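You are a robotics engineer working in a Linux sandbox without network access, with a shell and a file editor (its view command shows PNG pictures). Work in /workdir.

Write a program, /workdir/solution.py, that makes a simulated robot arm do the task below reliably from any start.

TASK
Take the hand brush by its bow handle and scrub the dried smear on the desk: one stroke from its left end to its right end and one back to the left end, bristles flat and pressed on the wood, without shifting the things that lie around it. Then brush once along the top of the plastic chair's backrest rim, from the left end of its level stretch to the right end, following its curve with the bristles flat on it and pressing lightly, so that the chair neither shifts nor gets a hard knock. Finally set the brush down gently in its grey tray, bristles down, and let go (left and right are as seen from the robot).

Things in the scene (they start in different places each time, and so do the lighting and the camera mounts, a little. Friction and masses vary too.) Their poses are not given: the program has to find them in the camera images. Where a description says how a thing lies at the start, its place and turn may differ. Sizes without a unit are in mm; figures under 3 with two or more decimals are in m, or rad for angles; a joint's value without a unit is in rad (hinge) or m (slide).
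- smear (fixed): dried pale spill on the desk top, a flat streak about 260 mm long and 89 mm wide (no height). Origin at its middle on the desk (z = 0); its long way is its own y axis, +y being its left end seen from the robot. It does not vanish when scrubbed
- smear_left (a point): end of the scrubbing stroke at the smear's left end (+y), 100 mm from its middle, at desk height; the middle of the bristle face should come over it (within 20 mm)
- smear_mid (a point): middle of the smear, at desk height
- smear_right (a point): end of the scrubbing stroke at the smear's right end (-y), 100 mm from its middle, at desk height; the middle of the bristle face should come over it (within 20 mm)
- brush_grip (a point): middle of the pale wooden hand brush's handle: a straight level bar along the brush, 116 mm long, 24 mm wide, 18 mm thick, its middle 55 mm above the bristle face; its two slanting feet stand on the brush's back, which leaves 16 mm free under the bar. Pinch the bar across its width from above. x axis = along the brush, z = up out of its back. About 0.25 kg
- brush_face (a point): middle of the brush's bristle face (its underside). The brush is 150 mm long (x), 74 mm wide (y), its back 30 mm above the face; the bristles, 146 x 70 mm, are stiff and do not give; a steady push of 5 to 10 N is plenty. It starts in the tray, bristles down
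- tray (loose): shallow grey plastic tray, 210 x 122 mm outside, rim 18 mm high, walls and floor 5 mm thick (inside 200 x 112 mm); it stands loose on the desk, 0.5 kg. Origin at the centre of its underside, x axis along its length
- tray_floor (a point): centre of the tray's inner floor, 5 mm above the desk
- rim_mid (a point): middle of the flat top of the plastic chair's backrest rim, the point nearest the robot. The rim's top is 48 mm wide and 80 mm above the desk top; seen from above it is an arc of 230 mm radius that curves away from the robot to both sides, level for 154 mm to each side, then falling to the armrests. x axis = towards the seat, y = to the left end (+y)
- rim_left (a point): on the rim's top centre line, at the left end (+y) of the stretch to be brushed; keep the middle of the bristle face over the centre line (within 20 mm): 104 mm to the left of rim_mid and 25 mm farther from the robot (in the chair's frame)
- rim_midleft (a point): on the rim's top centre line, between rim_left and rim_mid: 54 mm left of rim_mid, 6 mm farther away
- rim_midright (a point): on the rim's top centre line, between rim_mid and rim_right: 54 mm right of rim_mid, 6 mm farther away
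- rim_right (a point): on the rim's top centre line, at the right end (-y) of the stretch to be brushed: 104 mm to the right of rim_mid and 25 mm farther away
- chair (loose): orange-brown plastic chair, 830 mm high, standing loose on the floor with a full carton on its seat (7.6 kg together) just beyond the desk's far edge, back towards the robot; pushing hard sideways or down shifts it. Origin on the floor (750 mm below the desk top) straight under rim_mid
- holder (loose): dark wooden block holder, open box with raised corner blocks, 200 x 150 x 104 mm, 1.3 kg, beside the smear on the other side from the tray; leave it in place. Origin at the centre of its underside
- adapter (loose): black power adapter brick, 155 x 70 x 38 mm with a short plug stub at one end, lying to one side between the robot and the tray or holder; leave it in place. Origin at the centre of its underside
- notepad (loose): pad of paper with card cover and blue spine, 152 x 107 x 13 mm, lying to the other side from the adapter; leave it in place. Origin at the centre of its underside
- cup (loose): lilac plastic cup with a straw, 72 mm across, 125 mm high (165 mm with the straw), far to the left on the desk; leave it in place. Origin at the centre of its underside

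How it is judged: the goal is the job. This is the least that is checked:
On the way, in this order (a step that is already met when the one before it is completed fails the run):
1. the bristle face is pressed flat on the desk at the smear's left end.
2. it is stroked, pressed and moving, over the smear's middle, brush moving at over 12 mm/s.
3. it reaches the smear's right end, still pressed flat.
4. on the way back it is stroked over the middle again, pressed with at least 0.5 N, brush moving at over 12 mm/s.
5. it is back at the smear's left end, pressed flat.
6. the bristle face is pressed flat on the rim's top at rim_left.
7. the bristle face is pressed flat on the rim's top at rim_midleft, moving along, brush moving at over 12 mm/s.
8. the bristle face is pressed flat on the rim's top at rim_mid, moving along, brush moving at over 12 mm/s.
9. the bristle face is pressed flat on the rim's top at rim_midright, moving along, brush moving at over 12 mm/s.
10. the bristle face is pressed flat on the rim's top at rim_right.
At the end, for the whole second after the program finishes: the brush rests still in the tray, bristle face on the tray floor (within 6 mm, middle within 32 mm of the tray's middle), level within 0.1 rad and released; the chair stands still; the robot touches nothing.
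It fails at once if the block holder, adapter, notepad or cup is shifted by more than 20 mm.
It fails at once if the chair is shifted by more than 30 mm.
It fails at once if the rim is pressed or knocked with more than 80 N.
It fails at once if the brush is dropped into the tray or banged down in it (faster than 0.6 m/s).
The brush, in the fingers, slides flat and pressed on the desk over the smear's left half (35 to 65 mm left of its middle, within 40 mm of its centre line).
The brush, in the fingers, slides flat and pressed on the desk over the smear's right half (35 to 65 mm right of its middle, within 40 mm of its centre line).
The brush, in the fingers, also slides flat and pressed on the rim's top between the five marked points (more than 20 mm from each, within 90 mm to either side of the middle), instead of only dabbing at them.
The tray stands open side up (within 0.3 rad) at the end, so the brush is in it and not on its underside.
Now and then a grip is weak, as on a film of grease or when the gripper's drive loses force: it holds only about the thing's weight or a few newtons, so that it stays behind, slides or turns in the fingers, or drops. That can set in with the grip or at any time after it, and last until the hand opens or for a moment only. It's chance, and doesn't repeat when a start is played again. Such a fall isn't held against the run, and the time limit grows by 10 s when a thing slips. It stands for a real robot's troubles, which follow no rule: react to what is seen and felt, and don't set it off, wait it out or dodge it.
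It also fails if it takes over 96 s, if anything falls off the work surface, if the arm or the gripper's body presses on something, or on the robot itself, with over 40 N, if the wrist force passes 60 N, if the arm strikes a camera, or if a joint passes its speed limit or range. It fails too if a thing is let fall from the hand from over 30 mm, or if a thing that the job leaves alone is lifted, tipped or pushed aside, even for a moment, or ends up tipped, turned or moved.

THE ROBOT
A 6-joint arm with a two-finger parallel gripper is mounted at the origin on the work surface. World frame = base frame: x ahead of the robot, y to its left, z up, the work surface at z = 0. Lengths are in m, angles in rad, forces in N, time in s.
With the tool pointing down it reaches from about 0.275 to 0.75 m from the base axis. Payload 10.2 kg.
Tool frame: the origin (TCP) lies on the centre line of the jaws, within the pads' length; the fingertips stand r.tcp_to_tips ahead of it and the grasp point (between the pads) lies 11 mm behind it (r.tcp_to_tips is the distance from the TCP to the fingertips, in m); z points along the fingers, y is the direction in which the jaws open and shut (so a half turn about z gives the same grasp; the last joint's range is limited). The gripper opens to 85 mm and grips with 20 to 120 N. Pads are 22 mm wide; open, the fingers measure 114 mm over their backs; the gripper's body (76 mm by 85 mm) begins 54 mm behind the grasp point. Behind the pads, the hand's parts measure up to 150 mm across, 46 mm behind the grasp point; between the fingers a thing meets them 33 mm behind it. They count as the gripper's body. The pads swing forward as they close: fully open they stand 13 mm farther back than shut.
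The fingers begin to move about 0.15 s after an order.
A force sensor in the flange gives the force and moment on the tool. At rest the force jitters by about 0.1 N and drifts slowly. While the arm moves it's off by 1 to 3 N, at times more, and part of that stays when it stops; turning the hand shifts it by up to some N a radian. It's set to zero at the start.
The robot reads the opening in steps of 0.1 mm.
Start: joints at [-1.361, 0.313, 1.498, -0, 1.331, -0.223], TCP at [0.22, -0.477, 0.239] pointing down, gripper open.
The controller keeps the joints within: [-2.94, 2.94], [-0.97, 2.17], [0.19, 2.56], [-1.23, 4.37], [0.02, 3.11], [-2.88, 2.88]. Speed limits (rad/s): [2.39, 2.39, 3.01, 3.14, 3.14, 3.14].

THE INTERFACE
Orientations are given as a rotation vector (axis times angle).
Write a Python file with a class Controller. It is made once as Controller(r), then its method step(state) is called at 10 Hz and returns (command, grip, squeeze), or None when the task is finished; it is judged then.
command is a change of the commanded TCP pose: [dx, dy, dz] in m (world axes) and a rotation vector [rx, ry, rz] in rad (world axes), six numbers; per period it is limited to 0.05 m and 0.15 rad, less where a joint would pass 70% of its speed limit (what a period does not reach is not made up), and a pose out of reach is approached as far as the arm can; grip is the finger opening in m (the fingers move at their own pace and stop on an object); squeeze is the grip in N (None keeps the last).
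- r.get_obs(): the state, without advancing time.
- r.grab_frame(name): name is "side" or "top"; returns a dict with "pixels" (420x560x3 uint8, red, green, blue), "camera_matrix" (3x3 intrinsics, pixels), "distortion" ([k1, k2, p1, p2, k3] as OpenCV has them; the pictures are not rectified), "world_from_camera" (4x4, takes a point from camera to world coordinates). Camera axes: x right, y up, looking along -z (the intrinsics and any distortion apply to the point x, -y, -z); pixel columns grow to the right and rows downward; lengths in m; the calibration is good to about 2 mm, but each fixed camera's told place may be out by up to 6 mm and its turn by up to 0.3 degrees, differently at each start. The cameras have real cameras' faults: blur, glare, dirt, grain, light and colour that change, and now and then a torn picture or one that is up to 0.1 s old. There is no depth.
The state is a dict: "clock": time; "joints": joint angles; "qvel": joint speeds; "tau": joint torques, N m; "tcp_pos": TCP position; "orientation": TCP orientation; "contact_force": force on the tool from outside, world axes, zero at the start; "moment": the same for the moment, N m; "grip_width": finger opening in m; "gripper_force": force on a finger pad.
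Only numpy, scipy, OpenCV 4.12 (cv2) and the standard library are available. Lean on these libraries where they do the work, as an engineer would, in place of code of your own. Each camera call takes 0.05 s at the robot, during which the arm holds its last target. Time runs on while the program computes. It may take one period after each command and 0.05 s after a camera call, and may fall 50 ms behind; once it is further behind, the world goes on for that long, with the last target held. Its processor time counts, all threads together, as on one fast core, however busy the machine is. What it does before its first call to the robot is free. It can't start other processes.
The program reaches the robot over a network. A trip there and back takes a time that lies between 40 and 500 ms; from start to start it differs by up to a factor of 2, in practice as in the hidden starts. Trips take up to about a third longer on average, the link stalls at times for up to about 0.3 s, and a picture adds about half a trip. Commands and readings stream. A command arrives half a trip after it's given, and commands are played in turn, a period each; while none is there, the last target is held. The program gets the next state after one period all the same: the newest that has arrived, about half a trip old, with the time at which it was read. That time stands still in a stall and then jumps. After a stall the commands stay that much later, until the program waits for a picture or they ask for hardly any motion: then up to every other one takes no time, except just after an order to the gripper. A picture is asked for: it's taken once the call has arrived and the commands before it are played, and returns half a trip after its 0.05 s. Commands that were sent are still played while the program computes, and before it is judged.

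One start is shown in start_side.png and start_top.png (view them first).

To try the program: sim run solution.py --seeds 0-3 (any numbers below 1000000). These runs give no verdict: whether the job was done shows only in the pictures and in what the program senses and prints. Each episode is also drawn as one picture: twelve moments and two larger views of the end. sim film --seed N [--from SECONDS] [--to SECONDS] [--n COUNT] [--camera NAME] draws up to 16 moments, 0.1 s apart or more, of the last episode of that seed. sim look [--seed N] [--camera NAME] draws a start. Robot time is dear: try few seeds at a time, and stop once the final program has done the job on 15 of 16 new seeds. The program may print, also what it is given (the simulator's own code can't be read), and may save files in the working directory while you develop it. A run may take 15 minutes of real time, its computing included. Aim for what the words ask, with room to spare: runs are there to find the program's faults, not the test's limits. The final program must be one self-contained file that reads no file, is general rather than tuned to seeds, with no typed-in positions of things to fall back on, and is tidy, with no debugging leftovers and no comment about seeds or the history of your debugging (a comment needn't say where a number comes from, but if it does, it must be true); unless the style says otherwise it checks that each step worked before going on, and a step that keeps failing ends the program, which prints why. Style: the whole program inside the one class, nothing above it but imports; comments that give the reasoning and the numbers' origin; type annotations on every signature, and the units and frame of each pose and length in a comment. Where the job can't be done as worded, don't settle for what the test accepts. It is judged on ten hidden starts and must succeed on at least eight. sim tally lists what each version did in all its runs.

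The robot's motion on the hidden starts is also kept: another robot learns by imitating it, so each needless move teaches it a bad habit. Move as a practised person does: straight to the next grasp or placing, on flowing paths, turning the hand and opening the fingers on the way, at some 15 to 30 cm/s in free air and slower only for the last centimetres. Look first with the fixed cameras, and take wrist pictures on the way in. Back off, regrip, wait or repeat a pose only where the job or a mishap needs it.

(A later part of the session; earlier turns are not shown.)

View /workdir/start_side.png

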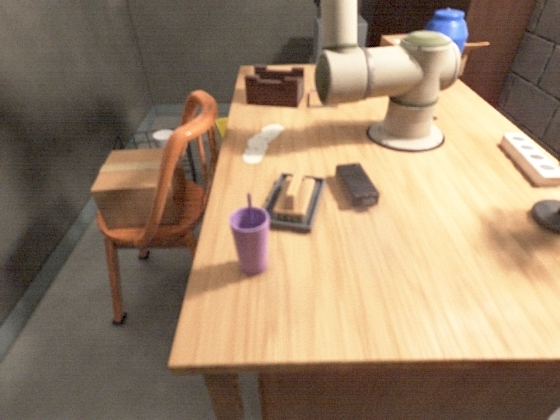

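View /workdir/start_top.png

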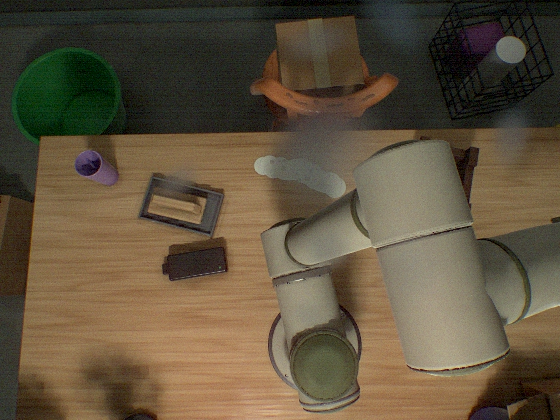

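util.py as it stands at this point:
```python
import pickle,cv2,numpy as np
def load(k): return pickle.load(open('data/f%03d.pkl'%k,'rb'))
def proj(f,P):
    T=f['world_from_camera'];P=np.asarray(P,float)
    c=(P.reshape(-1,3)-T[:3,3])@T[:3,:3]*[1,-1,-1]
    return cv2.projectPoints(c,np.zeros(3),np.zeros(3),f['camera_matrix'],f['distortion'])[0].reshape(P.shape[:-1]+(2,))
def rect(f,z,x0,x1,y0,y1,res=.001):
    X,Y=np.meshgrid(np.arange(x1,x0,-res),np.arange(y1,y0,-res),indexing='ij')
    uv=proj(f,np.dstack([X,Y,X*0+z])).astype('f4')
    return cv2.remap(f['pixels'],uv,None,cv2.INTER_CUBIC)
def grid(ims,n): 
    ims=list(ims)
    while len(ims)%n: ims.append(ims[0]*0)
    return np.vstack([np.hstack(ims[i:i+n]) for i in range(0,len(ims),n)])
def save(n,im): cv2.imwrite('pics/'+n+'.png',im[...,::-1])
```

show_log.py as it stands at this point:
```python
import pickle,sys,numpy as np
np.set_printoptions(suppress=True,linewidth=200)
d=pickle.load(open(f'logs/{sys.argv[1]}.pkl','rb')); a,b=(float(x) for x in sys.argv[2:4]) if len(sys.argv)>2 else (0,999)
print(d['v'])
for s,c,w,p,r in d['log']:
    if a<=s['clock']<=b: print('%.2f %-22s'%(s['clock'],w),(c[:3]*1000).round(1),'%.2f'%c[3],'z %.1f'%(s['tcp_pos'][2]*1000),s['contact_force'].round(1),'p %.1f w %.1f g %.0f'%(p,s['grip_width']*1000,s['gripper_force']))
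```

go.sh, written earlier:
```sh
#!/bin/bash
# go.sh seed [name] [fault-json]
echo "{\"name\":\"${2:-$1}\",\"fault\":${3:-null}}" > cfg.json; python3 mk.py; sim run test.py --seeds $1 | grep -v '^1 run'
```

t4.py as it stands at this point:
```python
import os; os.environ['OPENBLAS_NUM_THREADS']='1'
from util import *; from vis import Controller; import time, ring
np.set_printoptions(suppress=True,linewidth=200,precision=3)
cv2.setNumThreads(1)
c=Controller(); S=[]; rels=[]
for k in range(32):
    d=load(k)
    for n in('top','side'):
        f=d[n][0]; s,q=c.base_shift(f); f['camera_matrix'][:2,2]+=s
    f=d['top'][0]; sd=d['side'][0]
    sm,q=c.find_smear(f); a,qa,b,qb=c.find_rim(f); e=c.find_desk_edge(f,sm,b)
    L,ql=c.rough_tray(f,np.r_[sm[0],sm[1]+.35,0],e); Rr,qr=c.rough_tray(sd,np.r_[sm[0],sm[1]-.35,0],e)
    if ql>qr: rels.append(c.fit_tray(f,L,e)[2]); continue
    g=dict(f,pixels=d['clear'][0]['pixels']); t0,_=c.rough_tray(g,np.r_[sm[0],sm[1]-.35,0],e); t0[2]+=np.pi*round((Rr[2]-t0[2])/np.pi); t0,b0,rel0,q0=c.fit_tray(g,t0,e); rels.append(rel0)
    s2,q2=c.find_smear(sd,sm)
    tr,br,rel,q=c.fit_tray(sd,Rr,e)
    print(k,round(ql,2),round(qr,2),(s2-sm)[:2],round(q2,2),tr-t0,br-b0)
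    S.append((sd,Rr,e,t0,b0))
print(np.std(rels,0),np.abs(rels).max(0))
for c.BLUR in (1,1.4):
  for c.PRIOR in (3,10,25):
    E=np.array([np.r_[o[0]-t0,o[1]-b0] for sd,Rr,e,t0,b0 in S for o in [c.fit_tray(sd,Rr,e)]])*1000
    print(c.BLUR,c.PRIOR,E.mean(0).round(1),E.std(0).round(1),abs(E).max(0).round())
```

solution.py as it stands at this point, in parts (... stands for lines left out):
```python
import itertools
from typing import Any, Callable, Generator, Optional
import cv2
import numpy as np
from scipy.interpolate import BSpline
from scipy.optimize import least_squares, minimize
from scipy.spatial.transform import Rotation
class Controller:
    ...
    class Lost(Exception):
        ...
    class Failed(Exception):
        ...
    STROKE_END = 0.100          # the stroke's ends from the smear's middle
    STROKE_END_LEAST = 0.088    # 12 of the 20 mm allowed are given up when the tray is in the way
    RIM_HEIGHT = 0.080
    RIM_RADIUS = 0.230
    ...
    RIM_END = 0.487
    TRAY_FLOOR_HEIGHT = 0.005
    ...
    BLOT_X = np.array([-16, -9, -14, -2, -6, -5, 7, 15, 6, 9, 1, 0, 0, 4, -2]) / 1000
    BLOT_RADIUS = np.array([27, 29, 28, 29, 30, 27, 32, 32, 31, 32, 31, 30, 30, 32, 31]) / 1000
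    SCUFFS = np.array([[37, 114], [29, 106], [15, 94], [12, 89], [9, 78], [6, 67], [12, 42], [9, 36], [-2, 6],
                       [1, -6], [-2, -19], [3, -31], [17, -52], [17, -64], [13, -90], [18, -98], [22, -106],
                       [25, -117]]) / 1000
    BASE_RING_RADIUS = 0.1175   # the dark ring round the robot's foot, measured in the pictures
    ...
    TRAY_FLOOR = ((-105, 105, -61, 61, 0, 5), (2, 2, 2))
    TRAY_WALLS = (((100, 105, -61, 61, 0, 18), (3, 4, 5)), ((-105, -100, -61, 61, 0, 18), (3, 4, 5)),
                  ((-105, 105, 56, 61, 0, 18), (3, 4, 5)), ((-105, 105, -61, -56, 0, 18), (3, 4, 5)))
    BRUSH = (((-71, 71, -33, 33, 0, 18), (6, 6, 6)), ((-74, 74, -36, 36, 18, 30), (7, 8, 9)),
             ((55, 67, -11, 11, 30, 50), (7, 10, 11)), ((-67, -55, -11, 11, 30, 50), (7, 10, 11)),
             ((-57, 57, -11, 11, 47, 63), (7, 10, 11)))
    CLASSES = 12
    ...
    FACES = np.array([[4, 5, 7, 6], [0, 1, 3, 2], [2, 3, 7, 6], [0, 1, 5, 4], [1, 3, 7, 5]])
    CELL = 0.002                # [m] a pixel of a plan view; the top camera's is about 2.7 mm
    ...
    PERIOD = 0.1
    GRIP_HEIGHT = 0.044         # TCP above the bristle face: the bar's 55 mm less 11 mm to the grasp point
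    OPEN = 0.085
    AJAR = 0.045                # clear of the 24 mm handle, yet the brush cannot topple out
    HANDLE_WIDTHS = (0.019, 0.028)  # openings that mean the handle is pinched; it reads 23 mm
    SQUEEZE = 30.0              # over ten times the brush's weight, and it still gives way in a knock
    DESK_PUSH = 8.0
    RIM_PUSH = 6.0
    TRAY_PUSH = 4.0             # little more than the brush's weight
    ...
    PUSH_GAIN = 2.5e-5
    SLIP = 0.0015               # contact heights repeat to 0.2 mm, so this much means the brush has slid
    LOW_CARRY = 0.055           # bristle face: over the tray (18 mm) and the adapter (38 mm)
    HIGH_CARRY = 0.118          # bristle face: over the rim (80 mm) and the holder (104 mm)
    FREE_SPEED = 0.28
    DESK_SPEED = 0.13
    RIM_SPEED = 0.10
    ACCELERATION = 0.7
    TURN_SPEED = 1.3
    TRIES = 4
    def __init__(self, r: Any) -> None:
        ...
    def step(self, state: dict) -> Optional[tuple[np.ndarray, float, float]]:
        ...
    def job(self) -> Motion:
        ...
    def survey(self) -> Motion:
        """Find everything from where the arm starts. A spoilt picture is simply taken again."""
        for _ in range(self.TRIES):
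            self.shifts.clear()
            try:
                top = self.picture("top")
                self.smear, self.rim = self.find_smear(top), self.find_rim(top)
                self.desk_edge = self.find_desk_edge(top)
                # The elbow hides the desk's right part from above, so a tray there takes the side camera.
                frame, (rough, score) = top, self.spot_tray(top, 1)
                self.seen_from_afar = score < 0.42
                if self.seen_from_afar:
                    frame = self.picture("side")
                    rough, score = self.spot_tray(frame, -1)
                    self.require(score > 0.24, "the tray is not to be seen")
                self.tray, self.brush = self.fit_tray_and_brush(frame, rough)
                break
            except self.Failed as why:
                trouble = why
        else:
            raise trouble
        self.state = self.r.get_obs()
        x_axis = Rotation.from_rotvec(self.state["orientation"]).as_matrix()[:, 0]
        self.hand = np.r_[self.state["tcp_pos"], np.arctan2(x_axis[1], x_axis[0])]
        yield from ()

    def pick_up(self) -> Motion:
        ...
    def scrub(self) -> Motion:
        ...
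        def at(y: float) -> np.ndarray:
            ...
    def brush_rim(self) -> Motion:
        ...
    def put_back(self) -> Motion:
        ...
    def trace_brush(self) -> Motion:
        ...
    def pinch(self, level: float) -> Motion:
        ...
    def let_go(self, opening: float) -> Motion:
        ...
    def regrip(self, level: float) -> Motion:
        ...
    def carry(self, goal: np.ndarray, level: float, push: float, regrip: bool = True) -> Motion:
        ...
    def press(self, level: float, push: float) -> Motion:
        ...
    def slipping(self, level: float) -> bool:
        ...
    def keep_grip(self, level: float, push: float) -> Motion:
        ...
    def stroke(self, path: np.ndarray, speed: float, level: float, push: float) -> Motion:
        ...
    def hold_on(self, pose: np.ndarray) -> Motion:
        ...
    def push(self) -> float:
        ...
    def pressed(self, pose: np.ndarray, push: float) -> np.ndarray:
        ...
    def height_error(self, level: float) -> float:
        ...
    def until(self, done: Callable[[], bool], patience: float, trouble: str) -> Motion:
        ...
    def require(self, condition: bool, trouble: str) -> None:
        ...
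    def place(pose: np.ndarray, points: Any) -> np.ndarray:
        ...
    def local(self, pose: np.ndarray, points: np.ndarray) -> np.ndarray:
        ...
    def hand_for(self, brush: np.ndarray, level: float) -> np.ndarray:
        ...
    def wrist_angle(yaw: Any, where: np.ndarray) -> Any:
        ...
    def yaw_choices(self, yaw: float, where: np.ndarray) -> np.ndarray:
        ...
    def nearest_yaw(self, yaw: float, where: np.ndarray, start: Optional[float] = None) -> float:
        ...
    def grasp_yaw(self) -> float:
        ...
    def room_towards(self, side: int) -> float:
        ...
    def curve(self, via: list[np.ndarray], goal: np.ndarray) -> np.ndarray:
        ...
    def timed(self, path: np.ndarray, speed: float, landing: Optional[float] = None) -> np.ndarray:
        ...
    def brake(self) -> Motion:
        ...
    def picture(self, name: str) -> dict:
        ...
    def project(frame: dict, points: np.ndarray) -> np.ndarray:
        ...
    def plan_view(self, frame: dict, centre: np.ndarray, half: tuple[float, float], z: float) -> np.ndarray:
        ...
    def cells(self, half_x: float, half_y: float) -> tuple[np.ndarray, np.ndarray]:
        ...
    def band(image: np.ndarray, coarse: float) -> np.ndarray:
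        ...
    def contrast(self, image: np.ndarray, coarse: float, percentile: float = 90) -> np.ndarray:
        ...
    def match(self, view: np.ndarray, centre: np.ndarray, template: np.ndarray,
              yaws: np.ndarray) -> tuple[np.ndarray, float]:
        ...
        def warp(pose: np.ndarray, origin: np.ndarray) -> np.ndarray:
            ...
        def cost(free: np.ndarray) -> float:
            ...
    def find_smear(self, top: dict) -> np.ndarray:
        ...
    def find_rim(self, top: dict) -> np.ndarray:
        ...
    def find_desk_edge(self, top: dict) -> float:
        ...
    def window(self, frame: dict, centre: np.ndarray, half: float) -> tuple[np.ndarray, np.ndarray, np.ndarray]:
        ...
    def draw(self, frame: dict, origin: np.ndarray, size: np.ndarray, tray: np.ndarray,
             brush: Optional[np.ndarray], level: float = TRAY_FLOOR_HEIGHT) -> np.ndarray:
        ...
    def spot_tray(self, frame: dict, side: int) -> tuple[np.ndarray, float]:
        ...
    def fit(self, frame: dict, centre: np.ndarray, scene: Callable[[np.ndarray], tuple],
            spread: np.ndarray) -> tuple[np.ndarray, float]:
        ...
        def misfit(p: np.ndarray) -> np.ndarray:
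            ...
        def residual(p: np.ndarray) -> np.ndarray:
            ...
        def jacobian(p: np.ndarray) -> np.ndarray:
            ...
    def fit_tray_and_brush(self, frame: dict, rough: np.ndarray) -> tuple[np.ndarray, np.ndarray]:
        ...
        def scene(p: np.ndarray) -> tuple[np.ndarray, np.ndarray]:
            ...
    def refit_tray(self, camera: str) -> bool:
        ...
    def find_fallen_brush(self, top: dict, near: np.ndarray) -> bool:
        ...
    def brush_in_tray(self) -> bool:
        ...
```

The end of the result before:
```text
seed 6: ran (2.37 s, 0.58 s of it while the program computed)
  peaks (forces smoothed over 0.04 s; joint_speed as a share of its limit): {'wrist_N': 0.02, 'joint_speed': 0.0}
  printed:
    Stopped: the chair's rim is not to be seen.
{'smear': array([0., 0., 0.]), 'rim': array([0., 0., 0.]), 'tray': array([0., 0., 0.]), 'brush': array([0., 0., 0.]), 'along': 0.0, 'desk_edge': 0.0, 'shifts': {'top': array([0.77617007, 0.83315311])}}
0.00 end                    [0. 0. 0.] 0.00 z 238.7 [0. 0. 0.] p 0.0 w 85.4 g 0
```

```bash
cd /workdir; python3 - <<'E'
s=open('solution.py').read()
s=s.replace("                self.smear, self.rim = self.find_smear(top), self.find_rim(top)\n","                self.smear = self.find_smear(top)\n                self.rim = self.find_rim(top)\n")
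open('solution.py','w').write(s)
E
cat > off.py <<'E'
import os; os.environ['OPENBLAS_NUM_THREADS']='1'
from util import *; from solution import Controller; import time
np.set_printoptions(suppress=True,linewidth=200,precision=3)
class R:
    def __init__(s,d): s.d=d; s.n=0
    def grab_frame(s,n): s.n+=1; return s.d[n][0]
    def get_obs(s): return dict(tcp_pos=np.array([.22,-.477,.239]),orientation=np.array([-3.067,-.674,0]))
E=[]
for k in range(32):
    d=load(k); r=R(d); c=Controller(r); t=time.time(); list(c.survey()); t=time.time()-t; x=()
    top=c.picture('top'); sc=[round(c.spot_tray(top,1)[1],2),round(c.spot_tray(c.picture('side'),-1)[1],2)]
    if c.seen_from_afar:
        g=dict(top,pixels=d['clear'][0]['pixels']); t0,_=c.spot_tray(g,-1); t0[2]+=np.pi*round((c.tray[2]-t0[2])/np.pi); t0,b0=c.fit_tray_and_brush(g,t0)
        x=(c.tray-t0,c.brush-b0); E.append(np.r_[x[0],x[1],(x[1]-x[0])[:2]])
    print(k,r.n-2,round(t,2),sc,c.tray,c.local(c.tray,c.brush[:2]),round(c.room_towards(1),3),round(c.room_towards(-1),3),round(c.grasp_yaw(),2),*x)
E=np.array(E)*1000; print(E.mean(0),E.std(0),abs(E).max(0))
E
python3 off.py; ./go.sh 6; python3 show_log.py 6
```

```text
0 2 0.41 [np.float32(0.24), np.float32(0.53)] [ 0.484 -0.368  2.596] [-0.004 -0.   ] 0.959 0.249 -0.54 [-0.002  0.01   0.029] [-0.003  0.007  0.002]
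1 1 0.38 [np.float32(0.67), np.float32(0.37)] [0.452 0.296 0.507] [ 0.001 -0.001] 0.201 0.959 0.49
2 2 0.35 [np.float32(0.18), np.float32(0.57)] [ 0.387 -0.474  2.684] [-0.     0.001] 0.959 0.959 -0.46 [-0.004 -0.005 -0.004] [ 0.001 -0.007 -0.014]
3 1 0.4 [np.float32(0.55), np.float32(0.25)] [0.379 0.431 1.27 ] [-0.004 -0.001] 0.959 0.959 1.26
4 2 0.4 [np.float32(0.16), np.float32(0.47)] [ 0.506 -0.346  2.591] [ 0.001 -0.   ] 0.959 0.281 -0.56 [ 0.002  0.009 -0.041] [ 0.001  0.003 -0.044]
5 1 0.44 [np.float32(0.51), np.float32(0.22)] [0.362 0.394 2.722] [-0.005 -0.005] 0.206 0.959 -0.42
6 2 0.4 [np.float32(0.2), np.float32(0.53)] [ 0.411 -0.348  1.646] [-0.002 -0.003] 0.959 0.225 1.62 [-0.001 -0.008 -0.013] [-0.    -0.007  0.014]
7 1 0.44 [np.float32(0.68), np.float32(0.24)] [0.372 0.318 2.082] [-0.001 -0.005] 0.177 0.959 2.07
8 2 0.37 [np.float32(0.22), np.float32(0.52)] [ 0.447 -0.363 -0.063] [-0. -0.] 0.959 0.287 -0.08 [-0.006  0.013  0.002] [-0.006  0.017  0.007]
9 1 0.39 [np.float32(0.56), np.float32(0.27)] [0.485 0.375 0.326] [-0.004  0.002] 0.19 0.959 0.29
10 2 0.38 [np.float32(0.16), np.float32(0.47)] [ 0.513 -0.374  2.706] [-0.002 -0.001] 0.959 0.266 -0.44 [ 0.003  0.004 -0.017] [-0.    -0.    -0.021]
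11 2 0.39 [np.float32(0.19), np.float32(0.31)] [ 0.443 -0.259  0.822] [-0.     0.001] 0.959 0.061 0.82 [-0.003 -0.001 -0.007] [-0.001 -0.005 -0.01 ]
12 1 0.47 [np.float32(0.62), np.float32(0.28)] [0.374 0.366 2.38 ] [-0.007  0.009] 0.217 0.959 2.34
13 1 0.4 [np.float32(0.54), np.float32(0.23)] [0.435 0.433 2.797] [-0.008 -0.   ] 0.267 0.959 -0.37
14 1 0.41 [np.float32(0.6), np.float32(0.38)] [0.478 0.36  0.434] [0.001 0.003] 0.241 0.959 0.44
15 2 0.35 [np.float32(0.22), np.float32(0.55)] [ 0.49  -0.336  2.59 ] [-0.004 -0.001] 0.959 0.139 -0.56 [ 0.002 -0.004 -0.011] [-0.002 -0.005 -0.019]
16 1 0.42 [np.float32(0.64), np.float32(0.29)] [0.374 0.381 0.835] [ 0.002 -0.003] 0.2 0.959 0.78
17 2 0.34 [np.float32(0.18), np.float32(0.45)] [ 0.495 -0.388  3.002] [0.001 0.   ] 0.959 0.308 -0.14 [-0.007 -0.006  0.022] [ 0.003 -0.007  0.065]
18 1 0.41 [np.float32(0.6), np.float32(0.26)] [0.497 0.358 2.642] [0.006 0.005] 0.171 0.959 -0.45
19 1 0.42 [np.float32(0.66), np.float32(0.22)] [0.46  0.409 2.227] [0.006 0.009] 0.223 0.959 2.22
20 1 0.37 [np.float32(0.64), np.float32(0.31)] [0.398 0.411 0.886] [ 0.001 -0.001] 0.308 0.959 0.87
21 2 0.36 [np.float32(0.2), np.float32(0.61)] [ 0.494 -0.348  2.663] [-0.001 -0.   ] 0.959 0.242 -0.48 [-0.001  0.006  0.008] [-0.001  0.008 -0.043]
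22 1 0.41 [np.float32(0.61), np.float32(0.23)] [0.499 0.378 1.563] [-0.001 -0.005] 0.261 0.959 1.57
23 2 0.37 [np.float32(0.19), np.float32(0.48)] [ 0.488 -0.346  2.644] [-0.001 -0.   ] 0.959 0.177 -0.5 [ 0.001 -0.    -0.034] [ 0.002 -0.     0.012]
24 1 0.41 [np.float32(0.58), np.float32(0.28)] [0.389 0.435 1.407] [-0.005 -0.001] 0.959 0.959 1.45
25 2 0.36 [np.float32(0.2), np.float32(0.46)] [ 0.47  -0.427  1.411] [ 0.001 -0.007] 0.959 0.232 1.41 [ 0.001 -0.01   0.021] [ 0.001 -0.012  0.027]
26 2 0.36 [np.float32(0.17), np.float32(0.32)] [ 0.428 -0.437  1.826] [0.    0.004] 0.959 0.245 1.83 [-0.002 -0.008 -0.028] [-0.006 -0.006 -0.065]
27 1 0.4 [np.float32(0.59), np.float32(0.31)] [0.494 0.372 2.936] [-0.009  0.003] 0.277 0.959 -0.17
28 2 0.39 [np.float32(0.22), np.float32(0.42)] [ 0.496 -0.332  2.558] [-0.006 -0.   ] 0.959 0.228 -0.59 [-0.003 -0.006 -0.031] [-0.003 -0.005 -0.057]
29 2 0.37 [np.float32(0.23), np.float32(0.54)] [ 0.407 -0.421  0.738] [0.001 0.001] 0.959 0.332 0.75 [-0.003  0.006  0.017] [-0.007  0.004 -0.028]
30 2 0.34 [np.float32(0.18), np.float32(0.32)] [ 0.409 -0.444  2.829] [0. 0.] 0.959 0.335 -0.31 [ 0.    -0.007  0.01 ] [ 0.001 -0.009 -0.011]
31 1 0.41 [np.float32(0.67), np.float32(0.26)] [0.381 0.447 2.065] [-0.005  0.002] 0.318 0.959 2.09
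[ -1.327  -0.357  -4.849  -1.255  -1.55  -11.584   0.072  -1.192] [ 2.858  7.188 21.032  2.939  7.283 32.073  3.601  2.525] [ 7.43  12.84  41.1    7.198 16.598 65.316 10.269  5.802]
seed 6: ran (23.97 s, 0.38 s of it while the program computed)
  peaks (forces smoothed over 0.04 s; joint_speed as a share of its limit): {'wrist_N': 9.99, 'joint_speed': 0.33}
  printed:
    Done: smear scrubbed, rim brushed, brush in its tray.
seed 6 drawn, picture: /workdir/pics/film_43_6.png
{'smear': array([ 0.48667977,  0.03727314, -0.36400875]), 'rim': array([0.63683168, 0.04965675, 0.04452772]), 'tray': array([ 0.41213257, -0.33891812,  1.65667255]), 'brush': array([ 0.67601559, -0.05216555,  3.67312037]), 'along': 0.008908753637688595, 'desk_edge': 0.5917557267926208, 'shifts': {'top': array([0.77617007, 0.83315311]), 'side': array([0.77223318, 0.2833423 ])}}
0.00 pick_up                [ 222.7 -474.9  237.9] 0.43 z 238.7 [0. 0. 0.] p 0.0 w 85.4 g 0
0.65 pick_up                [ 229.9 -470.2  234. ] 0.44 z 238.8 [-0.5 -0.2  0.3] p 0.0 w 85.4 g 0
0.75 pick_up                [ 241.2 -462.8  227.8] 0.47 z 236.3 [-2.  -0.8  2.1] p 0.0 w 85.4 g 0
0.85 pick_up                [ 255.3 -453.5  220. ] 0.53 z 231.0 [-1.  -0.2  0.9] p 0.0 w 85.0 g 0
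0.95 pick_up                [ 269.7 -444.1  211.9] 0.61 z 223.6 [-1.2  1.3 -0.7] p 0.0 w 85.0 g 0
0.95 pick_up                [ 282.5 -435.6  204.7] 0.71 z 223.6 [-1.2  1.3 -0.7] p 0.0 w 85.0 g 0
0.95 pick_up                [ 294.4 -427.8  197.9] 0.81 z 223.6 [-1.2  1.3 -0.7] p 0.0 w 85.0 g 0
1.25 pick_up                [ 305.6 -420.4  191.3] 0.91 z 218.0 [-0.4 -3.5  2.1] p 0.0 w 85.0 g 0
1.35 pick_up                [ 316.6 -413.2  184.8] 1.02 z 209.2 [ 0.4  0.6 -0.2] p 0.0 w 85.0 g 0
1.45 pick_up                [ 327.6 -406.   178.2] 1.12 z 201.8 [0.1 1.2 0.1] p 0.0 w 85.0 g 0
1.55 pick_up                [ 338.8 -398.7  171.3] 1.22 z 195.1 [-0.4 -0.5  1.9] p 0.0 w 85.0 g 0
1.65 pick_up                [ 350.5 -391.   164. ] 1.32 z 188.6 [-3.4 -0.1  0.5] p 0.0 w 85.0 g 0
1.75 pick_up                [ 363.1 -382.7  155.8] 1.42 z 182.1 [-3.3  0.  -0.9] p 0.0 w 85.0 g 0
1.85 pick_up                [ 377.  -373.6  146.2] 1.51 z 175.4 [-3.5 -0.3  1. ] p 0.0 w 85.0 g 0
1.95 pick_up                [ 392.2 -363.6  134.9] 1.57 z 168.4 [-3.7 -0.3 -1.2] p 0.0 w 85.0 g 0
2.05 pick_up                [ 405.1 -355.1  123.5] 1.60 z 160.7 [-4.8  0.3 -0.5] p 0.0 w 85.0 g 0
2.15 pick_up                [ 412.9 -350.   113.5] 1.61 z 152.1 [-3.8 -0.1 -0. ] p 0.0 w 85.0 g 0
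2.25 pick_up                [ 414.1 -349.2  104.7] 1.61 z 141.8 [-4.8 -1.6  0.1] p 0.0 w 85.0 g 0
2.35 pick_up                [ 414.1 -349.2   90.6] 1.61 z 130.1 [-4.6  0.1  0.3] p 0.0 w 85.0 g 0
2.45 pick_up                [ 414.1 -349.2   73.1] 1.61 z 118.8 [-4.7 -0.3  0.2] p 0.0 w 85.0 g 0
2.55 pick_up                [ 414.1 -349.2   60.7] 1.61 z 109.0 [-3.9 -0.3  1.1] p 0.0 w 85.0 g 0
2.65 pick_up                [ 414.1 -349.2   52.2] 1.61 z 99.0 [-4.2 -1.5  2. ] p 0.0 w 85.0 g 0
2.75 pick_up                [ 414.1 -349.2   49. ] 1.61 z 83.4 [-4.5 -1.6 -0.2] p 0.0 w 85.0 g 0
2.85 pick_up/pinch          [ 414.1 -349.2   49. ] 1.61 z 66.6 [-4.8 -0.7 -0.5] p 0.0 w 85.0 g 0
2.95 pick_up/pinch          [ 414.1 -349.2   49. ] 1.61 z 55.6 [-5.1 -0.8 -1. ] p 0.0 w 85.0 g 0
3.05 pick_up/pinch          [ 414.1 -349.2   49. ] 1.61 z 49.4 [-4.5 -0.3 -0.1] p 0.0 w 85.0 g 0
3.15 pick_up/pinch          [ 414.1 -349.2   49. ] 1.61 z 48.3 [-4.4 -0.4  0.3] p 0.0 w 85.0 g 0
3.25 pick_up/pinch          [ 414.1 -349.2   49. ] 1.61 z 49.3 [-4.  -0.5  0.3] p 0.0 w 85.0 g 0
3.35 pick_up/pinch          [ 414.1 -349.2   49. ] 1.61 z 49.7 [-3.9 -0.8 -0.1] p 0.0 w 73.9 g 0
3.45 pick_up/pinch          [ 414.1 -349.2   49. ] 1.61 z 49.8 [-4.1 -1.2 -0.2] p 0.0 w 59.8 g 0
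3.55 pick_up/pinch          [ 414.1 -349.2   49. ] 1.61 z 49.8 [-3.8 -1.2 -0.1] p 0.0 w 44.8 g 0
3.65 pick_up/pinch          [ 414.1 -349.2   49. ] 1.61 z 49.8 [-3.7 -1.1 -0.3] p 0.0 w 29.1 g 0
3.73 pick_up/pinch          [ 414.1 -349.2   49. ] 1.61 z 49.9 [-2.9 -1.   0.4] p 0.0 w 23.6 g 30
3.85 scrub/carry            [ 414.1 -349.2   52.4] 1.61 z 49.9 [-3.8 -0.9  0.4] p 0.0 w 23.6 g 30
3.95 scrub/carry            [ 414.1 -349.2   62.7] 1.61 z 50.7 [-3.7 -0.6 -4. ] p 0.0 w 23.6 g 30
4.05 scrub/carry            [ 414.1 -349.2   76.3] 1.61 z 56.0 [-4.6 -0.8 -4. ] p 0.0 w 23.6 g 30
4.15 scrub/carry            [ 414.2 -348.6   83.7] 1.61 z 68.3 [-3.7 -0.8 -4.4] p 0.0 w 23.6 g 30
4.25 scrub/carry            [ 416.2 -340.    88.3] 1.61 z 81.6 [-3.7 -0.6 -2.3] p 1.0 w 23.6 g 30
4.35 scrub/carry            [ 419.8 -323.9   91.7] 1.62 z 87.8 [-4.1 -1.4 -2.4] p 0.0 w 23.6 g 30
4.45 scrub/carry            [ 424.9 -301.3   94.4] 1.64 z 90.8 [-3.9 -0.8 -3.3] p -0.5 w 23.6 g 30
4.55 scrub/carry            [ 430.7 -275.6   96.4] 1.68 z 93.2 [-5.6 -1.7 -3. ] p 0.0 w 23.6 g 30
4.65 scrub/carry            [ 436.3 -250.8   97.6] 1.73 z 95.4 [-5.1 -1.8 -2. ] p 0.6 w 23.6 g 30
4.75 scrub/carry            [ 441.7 -226.9   98.5] 1.79 z 96.9 [-4.7 -1.5 -2.2] p 0.2 w 23.6 g 30
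4.85 scrub/carry            [ 446.9 -203.9   99. ] 1.86 z 98.0 [-4.5 -0.9 -3.2] p -0.5 w 23.6 g 30
4.95 scrub/carry            [ 451.9 -181.6   99.4] 1.93 z 98.7 [-5.2 -0.9 -3. ] p -0.1 w 23.6 g 30
5.05 scrub/carry            [ 456.8 -159.8   99.7] 2.00 z 99.2 [-5.5 -2.1 -2.5] p 0.2 w 23.6 g 30
5.15 scrub/carry            [ 461.6 -138.4   99.9] 2.08 z 99.5 [-4.1 -1.6 -3.9] p -1.0 w 23.6 g 30
5.25 scrub/carry            [ 466.4 -117.3   99.9] 2.16 z 99.7 [-6.1 -2.1 -4.2] p -1.2 w 23.6 g 30
5.35 scrub/carry            [471.1 -96.2  99.9] 2.24 z 99.8 [-4.3 -2.6 -4.3] p -1.2 w 23.6 g 30
5.45 scrub/carry            [475.9 -75.   99.8] 2.32 z 99.8 [-4.4 -3.1 -2.8] p 0.2 w 23.6 g 30
5.55 scrub/carry            [480.8 -53.5  99.6] 2.40 z 99.8 [-5.  -4.  -0.6] p 2.4 w 23.6 g 30
5.65 scrub/carry            [485.7 -31.6  99.3] 2.48 z 99.7 [-5.4 -2.7 -2.5] p 0.4 w 23.6 g 30
5.75 scrub/carry            [490.8  -9.2  98.9] 2.55 z 99.4 [-7.  -3.5 -2.4] p 0.5 w 23.6 g 30
5.85 scrub/carry            [496.   14.   98.2] 2.62 z 99.1 [-6.4 -4.7 -3.3] p -0.4 w 23.6 g 30
5.95 scrub/carry            [501.4  38.1  97.3] 2.67 z 98.5 [-5.1 -3.4 -2.5] p 0.3 w 23.6 g 30
6.05 scrub/carry            [507.1  63.2  95.9] 2.72 z 97.8 [-5.7 -5.  -2.1] p 0.6 w 23.6 g 30
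6.15 scrub/carry            [512.8  88.8  93.7] 2.76 z 96.6 [-5.8 -4.6 -3.3] p -0.7 w 23.6 g 30
6.25 scrub/carry            [517.6 109.9  90.7] 2.77 z 94.9 [-5.8 -4.4 -0.9] p 1.7 w 23.6 g 30
6.35 scrub/carry            [520.8 124.3  87. ] 2.78 z 92.4 [-5.7 -3.5 -2.3] p 0.4 w 23.6 g 30
6.45 scrub/carry            [522.3 130.7  82. ] 2.78 z 89.1 [-5.5 -4.5 -3.2] p -0.5 w 23.6 g 30
6.55 scrub/carry            [522.3 130.7  73.2] 2.78 z 84.9 [-5.2 -4.7 -2.5] p 0.0 w 23.6 g 30
6.65 scrub/carry            [522.3 130.7  62.4] 2.78 z 78.6 [-5.7 -4.4 -3. ] p -0.4 w 23.6 g 30
6.75 scrub/carry            [522.3 130.7  55. ] 2.78 z 68.4 [-5.1 -4.2 -3.2] p -0.3 w 23.6 g 30
6.85 scrub/carry            [522.3 130.7  50.1] 2.78 z 57.8 [-5.3 -4.7 -3.1] p -0.2 w 23.6 g 30
6.95 scrub/carry            [522.3 130.7  46.8] 2.78 z 51.4 [-5.2 -4.6 -2.5] p 0.2 w 23.6 g 30
7.05 scrub/carry            [522.3 130.7  44.9] 2.78 z 47.7 [-5.9 -4.4 -2.7] p 0.1 w 23.6 g 30
7.15 scrub/carry            [522.3 130.7  44.7] 2.78 z 45.4 [-5.3 -5.2 -2.8] p -0.1 w 23.6 g 30
7.25 scrub/carry            [522.3 130.7  44.5] 2.78 z 45.0 [-5.4 -5.1 -2.5] p 0.3 w 23.6 g 30
7.35 scrub/carry            [522.3 130.7  44.4] 2.78 z 44.9 [-6.2 -5.5  0.3] p 3.0 w 23.6 g 30
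7.45 scrub/carry            [522.3 130.7  44.3] 2.78 z 44.9 [-6.4 -5.6  1.9] p 4.6 w 23.6 g 31
7.55 scrub/carry            [522.3 130.7  44.3] 2.78 z 44.9 [-6.7 -6.1  4.1] p 6.8 w 23.6 g 31
7.65 scrub/stroke           [524.1 130.   44.3] 2.78 z 44.9 [-7.4 -6.2  6.2] p 9.0 w 23.6 g 31
7.93 scrub/stroke           [528.8 128.3  44.3] 2.78 z 44.9 [-7.4 -4.5  6. ] p 8.7 w 23.6 g 31
8.03 scrub/stroke           [530.6 127.5  44.3] 2.78 z 44.9 [-7.6 -4.2  4.1] p 6.8 w 23.6 g 31
8.13 scrub/stroke           [529.4 124.5  44.4] 2.78 z 44.9 [-8.  -4.6  7.2] p 10.0 w 23.6 g 31
8.23 scrub/stroke           [526.  115.6  44.3] 2.78 z 44.9 [-4.4 -3.   4.6] p 7.4 w 23.6 g 31
8.33 scrub/stroke           [521.6 103.9  44.4] 2.78 z 44.9 [-5.3 -1.5  8. ] p 10.7 w 23.6 g 31
8.43 scrub/stroke           [517.2  92.3  44.4] 2.78 z 44.9 [-4.2 -1.4  6.5] p 9.2 w 23.6 g 31
8.53 scrub/stroke           [512.7  80.6  44.5] 2.78 z 44.9 [-4.9 -2.3  5.7] p 8.4 w 23.6 g 31
8.63 scrub/stroke           [508.3  69.   44.4] 2.78 z 44.9 [-4.6 -3.   4.9] p 7.6 w 23.6 g 31
8.73 scrub/stroke           [503.9  57.4  44.5] 2.78 z 44.9 [-4.3 -2.5  6.2] p 8.9 w 23.6 g 31
8.83 scrub/stroke           [499.4  45.7  44.5] 2.78 z 44.9 [-4.  -2.7  5.4] p 8.1 w 23.6 g 31
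8.93 scrub/stroke           [495.   34.1  44.5] 2.78 z 44.9 [-4.9 -2.4  4.8] p 7.6 w 23.6 g 31
9.03 scrub/stroke           [490.6  22.5  44.5] 2.78 z 44.9 [-3.8 -2.6  6.2] p 8.9 w 23.6 g 31
9.13 scrub/stroke           [486.1  10.8  44.5] 2.78 z 44.9 [-4.7 -2.9  5.5] p 8.2 w 23.6 g 31
9.23 scrub/stroke           [481.7  -0.8  44.5] 2.78 z 44.9 [-4.3 -4.   5.7] p 8.4 w 23.6 g 31
9.33 scrub/stroke           [477.3 -12.4  44.5] 2.78 z 44.9 [-3.2 -3.1  4.9] p 7.6 w 23.6 g 31
9.43 scrub/stroke           [472.8 -24.1  44.5] 2.78 z 44.9 [-3.8 -2.4  5.1] p 7.8 w 23.6 g 31
9.53 scrub/stroke           [468.4 -35.7  44.5] 2.78 z 44.9 [-4.4 -2.6  6.9] p 9.6 w 23.6 g 31
9.63 scrub/stroke           [464.  -47.4  44.5] 2.78 z 44.9 [-4.  -2.8  5. ] p 7.8 w 23.6 g 31
9.73 scrub/stroke           [460.6 -56.3  44.5] 2.78 z 44.9 [-5.5 -2.4  5.2] p 8.0 w 23.6 g 31
9.83 scrub/stroke           [459.4 -59.3  44.5] 2.78 z 44.9 [-4.3 -2.9  5.3] p 8.0 w 23.6 g 31
9.93 scrub/stroke           [460.6 -56.3  44.5] 2.78 z 44.9 [-4.7 -3.   4.9] p 7.7 w 23.6 g 31
10.03 scrub/stroke           [464.  -47.4  44.5] 2.78 z 44.9 [-5.9 -7.2  5.4] p 8.2 w 23.6 g 31
10.13 scrub/stroke           [468.4 -35.7  44.5] 2.78 z 44.9 [-6.2 -8.2  6.8] p 9.5 w 23.6 g 31
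10.23 scrub/stroke           [472.8 -24.1  44.6] 2.78 z 44.9 [-6.1 -8.   5.6] p 8.3 w 23.6 g 31
10.33 scrub/stroke           [477.3 -12.4  44.5] 2.78 z 44.9 [-6.3 -7.4  5. ] p 7.8 w 23.6 g 31
10.43 scrub/stroke           [481.7  -0.8  44.5] 2.78 z 44.9 [-6.4 -7.2  4.9] p 7.7 w 23.6 g 31
10.53 scrub/stroke           [486.1  10.8  44.5] 2.78 z 44.9 [-5.6 -6.4  5.2] p 7.9 w 23.6 g 31
10.63 scrub/stroke           [490.6  22.5  44.6] 2.78 z 44.9 [-6.5 -8.3  5.9] p 8.6 w 23.6 g 31
10.73 scrub/stroke           [495.   34.1  44.5] 2.78 z 44.9 [-6.1 -7.4  4.5] p 7.3 w 23.6 g 31
10.83 scrub/stroke           [499.4  45.7  44.5] 2.78 z 44.9 [-6.1 -8.3  5.9] p 8.6 w 23.6 g 31
10.93 scrub/stroke           [503.9  57.4  44.6] 2.78 z 44.9 [-7.4 -7.5  5.9] p 8.6 w 23.6 g 31
11.03 scrub/stroke           [508.3  69.   44.6] 2.78 z 44.9 [-7.3 -7.1  6.9] p 9.6 w 23.6 g 31
11.13 scrub/stroke           [512.7  80.6  44.6] 2.78 z 44.9 [-6.  -7.6  5.8] p 8.5 w 23.6 g 31
11.23 scrub/stroke           [517.2  92.3  44.6] 2.78 z 44.9 [-6.2 -7.3  5.5] p 8.2 w 23.6 g 31
11.33 scrub/stroke           [521.6 103.9  44.6] 2.78 z 44.9 [-6.1 -6.8  5.4] p 8.1 w 23.6 g 31
11.43 scrub/stroke           [526.  115.6  44.6] 2.78 z 44.9 [-6.  -6.7  5.5] p 8.3 w 23.6 g 31
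11.53 scrub/stroke           [529.4 124.5  44.7] 2.78 z 44.9 [-5.7 -7.   6.3] p 9.0 w 23.6 g 31
11.63 scrub/stroke           [530.6 127.5  44.6] 2.78 z 44.9 [-5.5 -7.4  5. ] p 7.7 w 23.6 g 31
11.73 brush_rim/carry        [530.6 127.5  48. ] 2.78 z 44.9 [-5.1 -5.8  5.4] p 0.0 w 23.6 g 31
11.83 brush_rim/carry        [530.6 127.5  58.1] 2.78 z 45.6 [-4.3 -5.1 -3.3] p 0.0 w 23.6 g 30
11.93 brush_rim/carry        [530.6 127.5  74.9] 2.78 z 50.5 [-4.8 -5.7 -3.7] p 0.0 w 23.6 g 30
12.03 brush_rim/carry        [530.6 127.5  98.4] 2.78 z 63.7 [-6.1 -5.  -4.1] p 0.0 w 23.6 g 30
12.13 brush_rim/carry        [531.9 127.8 124.3] 2.78 z 83.8 [-4.6 -5.2 -3.3] p 0.4 w 23.6 g 30
12.22 brush_rim/carry        [540.4 129.5 143.1] 2.78 z 107.1 [-5.5 -4.8 -2.9] p 0.5 w 23.6 g 30
12.22 brush_rim/carry        [557.4 132.9 155.7] 2.77 z 107.1 [-5.5 -4.8 -2.9] p 0.2 w 23.6 g 30
12.43 brush_rim/carry        [582.4 137.8 162.1] 2.75 z 127.7 [ -6.7  -3.9 -12.8] p -9.5 w 23.6 g 30
12.53 brush_rim/carry        [608.9 143.1 162.9] 2.73 z 145.7 [-3.6 -2.7  1. ] p 4.1 w 23.6 g 30
12.63 brush_rim/carry        [633.6 148.  162. ] 2.71 z 158.4 [-1.6 -4.4  1.7] p 4.6 w 23.6 g 30
12.73 brush_rim/carry        [652.2 151.7 160.1] 2.70 z 163.4 [-6.5 -4.9 -0.3] p 2.5 w 23.6 g 30
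12.83 brush_rim/carry        [663.8 154.  156.7] 2.70 z 162.7 [-6.9 -4.4 -3.1] p -0.2 w 23.6 g 30
12.93 brush_rim/carry        [666.8 154.6 151.3] 2.70 z 160.7 [-6.  -4.9 -2.7] p 0.2 w 23.6 g 30
13.03 brush_rim/carry        [666.8 154.6 142. ] 2.70 z 157.9 [-6.6 -6.  -4.7] p -1.8 w 23.6 g 30
13.13 brush_rim/carry        [666.8 154.6 134.8] 2.70 z 153.8 [-5.4 -5.1 -2.9] p -0.0 w 23.6 g 30
13.23 brush_rim/carry        [666.8 154.6 130. ] 2.70 z 147.9 [-5.  -5.2 -0.9] p 2.0 w 23.6 g 30
13.33 brush_rim/carry        [666.8 154.6 126.7] 2.70 z 138.6 [-5.  -5.7 -4.6] p -1.7 w 23.6 g 30
13.43 brush_rim/carry        [666.8 154.6 124.9] 2.70 z 131.9 [-6.2 -4.6 -4.4] p -1.5 w 23.6 g 30
13.53 brush_rim/carry        [666.8 154.6 124.8] 2.70 z 128.1 [-5.4 -4.4 -4. ] p -1.0 w 23.6 g 30
13.63 brush_rim/carry        [666.8 154.6 124.6] 2.70 z 125.7 [-5.1 -4.7 -3.5] p -0.5 w 23.6 g 30
13.73 brush_rim/carry        [666.8 154.6 124.6] 2.70 z 125.0 [-8.3 -6.   1.5] p 4.5 w 23.6 g 31
13.83 brush_rim/carry        [666.8 154.6 124.4] 2.70 z 125.0 [-5.  -4.9 -1.6] p 1.4 w 23.6 g 30
13.93 brush_rim/carry        [666.8 154.6 124.4] 2.70 z 125.0 [-6.  -5.1 -0.5] p 2.5 w 23.6 g 30
14.03 brush_rim/carry        [666.8 154.6 124.3] 2.70 z 125.0 [-6.6 -5.1  0.9] p 3.9 w 23.6 g 31
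14.13 brush_rim/stroke       [665.8 152.3 124.3] 2.71 z 125.0 [-7.1 -5.3  2.2] p 5.2 w 23.6 g 31
14.23 brush_rim/stroke       [663.1 146.4 124.3] 2.74 z 125.0 [-4.5 -1.3  1.8] p 4.8 w 23.6 g 31
14.33 brush_rim/stroke       [660.5 139.9 124.2] 2.77 z 125.0 [-5.5 -0.2  1.4] p 4.4 w 23.6 g 31
14.43 brush_rim/stroke       [658.  133.3 124.2] 2.80 z 125.0 [-4.4  0.2  3. ] p 6.0 w 23.6 g 31
14.53 brush_rim/stroke       [655.8 126.6 124.2] 2.84 z 125.0 [-4.6 -1.4  3.4] p 6.5 w 23.6 g 31
14.63 brush_rim/stroke       [653.8 119.8 124.2] 2.87 z 125.0 [-3.7 -0.8  2.8] p 5.9 w 23.6 g 31
14.73 brush_rim/stroke       [652.  113.  124.3] 2.90 z 125.0 [-4.4 -0.9  4.2] p 7.2 w 23.6 g 31
14.83 brush_rim/stroke       [650.4 106.1 124.3] 2.93 z 125.0 [-4.5 -1.5  3.5] p 6.6 w 23.6 g 31
14.93 brush_rim/stroke       [649.   99.2 124.3] 2.96 z 125.0 [-4.7 -1.1  3.4] p 6.4 w 23.6 g 31
15.03 brush_rim/stroke       [647.9  92.3 124.3] 2.99 z 125.0 [-4.8 -1.8  4.3] p 7.3 w 23.6 g 31
15.13 brush_rim/stroke       [647.   85.3 124.3] 3.03 z 125.0 [-4.  -0.2  3.3] p 6.3 w 23.6 g 31
15.23 brush_rim/stroke       [646.3  78.2 124.3] 3.06 z 125.0 [-4.2 -1.4  3.8] p 6.8 w 23.6 g 31
15.33 brush_rim/stroke       [645.8  71.2 124.4] 3.09 z 125.0 [-5.2 -2.2  3.5] p 6.5 w 23.6 g 31
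15.43 brush_rim/stroke       [645.6  64.2 124.4] 3.12 z 125.0 [-4.8 -1.   2.9] p 5.9 w 23.6 g 31
15.53 brush_rim/stroke       [645.5  57.1 124.4] 3.15 z 125.0 [-5.1 -2.1  3.5] p 6.5 w 23.6 g 31
15.63 brush_rim/stroke       [645.7  50.1 124.4] 3.19 z 125.0 [-4.3 -1.7  3.5] p 6.6 w 23.6 g 31
15.73 brush_rim/stroke       [646.2  43.  124.4] 3.22 z 125.0 [-4.8 -1.2  3.8] p 6.8 w 23.6 g 31
15.83 brush_rim/stroke       [646.8  36.  124.4] 3.25 z 124.9 [-4.9 -3.2  3.2] p 6.3 w 23.6 g 31
15.93 brush_rim/stroke       [647.7  29.  124.4] 3.28 z 124.9 [-5.9 -2.6  3.4] p 6.4 w 23.6 g 31
16.03 brush_rim/stroke       [648.8  22.  124.5] 3.31 z 125.0 [-5.4 -2.4  4.5] p 7.5 w 23.6 g 31
16.13 brush_rim/stroke       [650.1  15.1 124.5] 3.35 z 124.9 [-5.8 -2.9  4.6] p 7.6 w 23.6 g 31
16.23 brush_rim/stroke       [651.6   8.2 124.5] 3.38 z 125.0 [-4.8 -3.3  4.2] p 7.3 w 23.6 g 31
16.33 brush_rim/stroke       [653.4   1.4 124.5] 3.41 z 125.0 [-5.3 -3.2  2.4] p 5.5 w 23.6 g 31
16.43 brush_rim/stroke       [655.4  -5.4 124.5] 3.44 z 125.0 [-4.5 -2.6  3.4] p 6.4 w 23.6 g 31
16.53 brush_rim/stroke       [657.6 -12.1 124.5] 3.47 z 125.0 [-5.4 -3.7  4.1] p 7.1 w 23.6 g 31
16.63 brush_rim/stroke       [660.  -18.7 124.6] 3.51 z 125.0 [-4.2 -4.6  3.3] p 6.3 w 23.6 g 31
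16.73 brush_rim/stroke       [662.6 -25.3 124.6] 3.54 z 125.0 [-4.5 -4.   2.8] p 5.8 w 23.6 g 31
16.83 brush_rim/stroke       [665.4 -31.7 124.6] 3.57 z 125.0 [-5.2 -3.   3.5] p 6.5 w 23.6 g 31
16.93 brush_rim/stroke       [668.4 -38.1 124.6] 3.60 z 125.0 [-5.1 -3.6  4.3] p 7.3 w 23.6 g 31
17.03 brush_rim/stroke       [671.6 -44.4 124.6] 3.63 z 125.0 [-4.9 -5.3  2.7] p 5.7 w 23.6 g 31
17.05 brush_rim/stroke       [674.8 -50.  124.6] 3.66 z 125.0 [-5.3 -4.7  2.8] p 5.9 w 23.6 g 31
17.23 brush_rim/stroke       [676.  -52.2 124.6] 3.67 z 125.0 [-2.9 -9.2  2.6] p 5.6 w 23.6 g 31
17.33 put_back/carry         [676.  -52.2 127.9] 3.67 z 125.0 [-6.  -2.6  3.3] p 0.0 w 23.6 g 31
17.43 put_back/carry         [676.  -52.2 137.9] 3.67 z 125.0 [-5.3 -3.   3.6] p 0.0 w 23.6 g 31
17.53 put_back/carry         [676.  -52.2 149.1] 3.67 z 124.9 [-5.4 -2.9  5.4] p 0.0 w 23.6 g 31
17.63 put_back/carry         [673.7 -53.4 154.8] 3.67 z 126.8 [-3.4 -6.8 -3.9] p 0.0 w 23.6 g 30
17.73 put_back/carry         [663.7 -58.8 158.6] 3.67 z 135.5 [-2.9 -7.3 -3.7] p 0.0 w 23.6 g 30
17.83 put_back/carry         [647.9 -67.3 160.9] 3.64 z 148.2 [-2.5 -6.9 -3.2] p 0.3 w 23.6 g 30
17.93 put_back/carry         [628.4 -77.9 162.3] 3.59 z 156.1 [-2.7 -7.7 -3.2] p 0.0 w 23.6 g 30
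18.03 put_back/carry         [609.7 -88.  162.8] 3.51 z 159.3 [-2.4 -6.6 -3.4] p -0.1 w 23.6 g 30
18.13 put_back/carry         [592.8 -97.1 162.9] 3.42 z 161.4 [-2.  -8.  -2.9] p 0.3 w 23.6 g 30
18.23 put_back/carry         [ 577.7 -106.1  162.6] 3.32 z 162.7 [-2.8 -7.9 -3.9] p -0.6 w 23.6 g 30
18.33 put_back/carry         [ 564.1 -115.3  161.9] 3.22 z 163.4 [-4.1 -8.5 -3.5] p -0.1 w 23.6 g 30
18.43 put_back/carry         [ 551.8 -124.8  160.8] 3.12 z 163.6 [-2.8 -7.  -3.1] p 0.2 w 23.6 g 30
18.53 put_back/carry         [ 540.6 -134.6  159.4] 3.01 z 163.3 [-3.9 -5.4 -2.8] p 0.3 w 23.6 g 30
18.63 put_back/carry         [ 530.2 -144.7  157.7] 2.90 z 162.6 [-3.6 -6.7 -3. ] p 0.2 w 23.6 g 30
18.73 put_back/carry         [ 520.5 -155.   155.8] 2.80 z 161.6 [-3.4 -6.1 -2.1] p 1.1 w 23.6 g 30
18.83 put_back/carry         [ 511.4 -165.7  153.6] 2.69 z 160.2 [-5.1 -4.4 -2.5] p 0.6 w 23.6 g 30
18.93 put_back/carry         [ 502.7 -176.7  151.2] 2.58 z 158.5 [-5.7 -5.4 -2.5] p 0.6 w 23.6 g 30
19.03 put_back/carry         [ 494.5 -188.1  148.6] 2.47 z 156.6 [-5.4 -3.2 -2.3] p 0.8 w 23.6 g 30
19.13 put_back/carry         [ 486.7 -200.1  145.7] 2.36 z 154.4 [-6.6 -4.4 -3.2] p -0.1 w 23.6 g 30
19.23 put_back/carry         [ 479.1 -212.6  142.5] 2.26 z 152.0 [-6.9 -4.1 -4.3] p -1.2 w 23.6 g 30
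19.33 put_back/carry         [ 471.7 -225.8  139. ] 2.15 z 149.4 [-5.9 -4.  -3.3] p -0.1 w 23.6 g 30
19.43 put_back/carry         [ 464.5 -239.9  135.2] 2.05 z 146.5 [-4.5 -4.  -1.9] p 1.2 w 23.6 g 30
19.53 put_back/carry         [ 457.2 -255.   130.9] 1.95 z 143.3 [-5.4 -3.  -2.9] p 0.2 w 23.6 g 30
19.63 put_back/carry         [ 449.4 -271.3  126. ] 1.86 z 139.9 [-4.8 -1.4 -2.5] p 0.5 w 23.6 g 30
19.73 put_back/carry         [ 440.9 -289.1  120.2] 1.78 z 136.0 [-4.2 -2.3 -1.9] p 1.0 w 23.6 g 30
19.83 put_back/carry         [ 431.5 -308.8  113.1] 1.71 z 131.8 [-4.2 -2.2 -4. ] p -1.1 w 23.6 g 30
19.93 put_back/carry         [ 422.4 -327.9  104.7] 1.67 z 127.0 [-5.2 -1.4 -3.3] p -0.3 w 23.6 g 30
20.03 put_back/carry         [ 415.8 -341.6   96.1] 1.66 z 121.3 [-4.6 -0.7 -1. ] p 1.9 w 23.6 g 30
20.13 put_back/carry         [ 412.9 -347.7   87.5] 1.66 z 114.3 [-3.1 -1.  -1.6] p 1.3 w 23.6 g 30
20.15 put_back/carry         [ 412.9 -347.8   76.7] 1.66 z 113.0 [-5.6  0.2 -0.8] p 1.8 w 23.6 g 30
20.33 put_back/carry         [ 412.9 -347.8   66.4] 1.66 z 97.1 [-5.  -0.2 -3.2] p -0.5 w 23.6 g 30
20.43 put_back/carry         [ 412.9 -347.8   59.5] 1.66 z 90.6 [-4.1 -0.3 -2.4] p 0.1 w 23.6 g 30
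20.53 put_back/carry         [ 412.9 -347.8   54.8] 1.66 z 80.3 [-4.8 -1.  -2.2] p 0.3 w 23.6 g 30
20.63 put_back/carry         [ 412.9 -347.8   51.6] 1.66 z 69.1 [-4.8 -0.5 -2.7] p -0.2 w 23.6 g 30
20.73 put_back/carry         [ 412.9 -347.8   49.9] 1.66 z 60.4 [-4.8 -0.5 -2.3] p 0.2 w 23.6 g 30
20.83 put_back/carry         [ 412.9 -347.8   49.8] 1.66 z 55.3 [-4.5 -0.9 -2. ] p 0.4 w 23.6 g 30
20.93 put_back/carry         [ 412.9 -347.8   49.7] 1.66 z 52.1 [-4.5 -0.9 -2.7] p -0.3 w 23.6 g 30
21.03 put_back/carry         [ 412.9 -347.8   49.6] 1.66 z 50.2 [-4.8 -1.5 -3.3] p -0.9 w 23.6 g 30
21.13 put_back/carry         [ 412.9 -347.8   49.5] 1.66 z 50.0 [-4.4 -1.2 -3. ] p -0.5 w 23.6 g 30
21.23 put_back/carry         [ 412.9 -347.8   49.4] 1.66 z 49.9 [-4.2 -0.8 -0.9] p 1.5 w 23.6 g 30
21.33 put_back/carry         [ 412.9 -347.8   49.4] 1.66 z 49.9 [-4.6 -0.1  1.1] p 3.5 w 23.6 g 31
21.43 put_back/let_go        [ 412.9 -347.8   49.4] 1.66 z 49.9 [-4.9  0.4  2.7] p 5.1 w 23.6 g 31
21.53 put_back/let_go        [ 412.9 -347.8   49.4] 1.66 z 49.9 [-5.   0.6  4.3] p 6.7 w 23.6 g 31
21.63 put_back/let_go        [ 412.9 -347.8   49.4] 1.66 z 49.9 [-5.1  0.9  5.5] p 7.9 w 23.6 g 31
21.73 put_back/let_go        [ 412.9 -347.8   49.4] 1.66 z 49.9 [-4.4 -1.4  0.1] p 2.5 w 25.0 g 0
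21.83 put_back               [ 412.9 -347.8   52.3] 1.66 z 49.5 [-4.  -1.   0.1] p 2.5 w 39.3 g 0
21.93 put_back               [ 412.9 -347.8   60.9] 1.66 z 49.3 [-4.4 -0.7  0.3] p 2.8 w 54.1 g 0
22.03 put_back               [ 412.9 -347.8   75.1] 1.66 z 50.8 [-4.6 -0.7 -0. ] p 2.4 w 60.0 g 0
22.13 put_back               [ 412.9 -347.8   93.7] 1.66 z 57.3 [-4.7 -1.1 -0.1] p 2.4 w 60.0 g 0
22.23 put_back               [ 412.9 -347.8  108. ] 1.66 z 70.1 [-5.3 -0.4  0.1] p 2.5 w 60.0 g 0
22.33 put_back               [ 412.9 -347.8  116.6] 1.66 z 87.8 [-6.9 -0.4 -0.4] p 2.0 w 60.0 g 0
22.43 put_back               [ 412.9 -347.8  119.4] 1.66 z 105.0 [-4.3 -0.8 -0.2] p 2.2 w 60.0 g 0
22.53 end                    [ 412.9 -347.8  119.4] 1.66 z 115.9 [-4.7 -0.3  0.5] p 2.9 w 60.0 g 0
```

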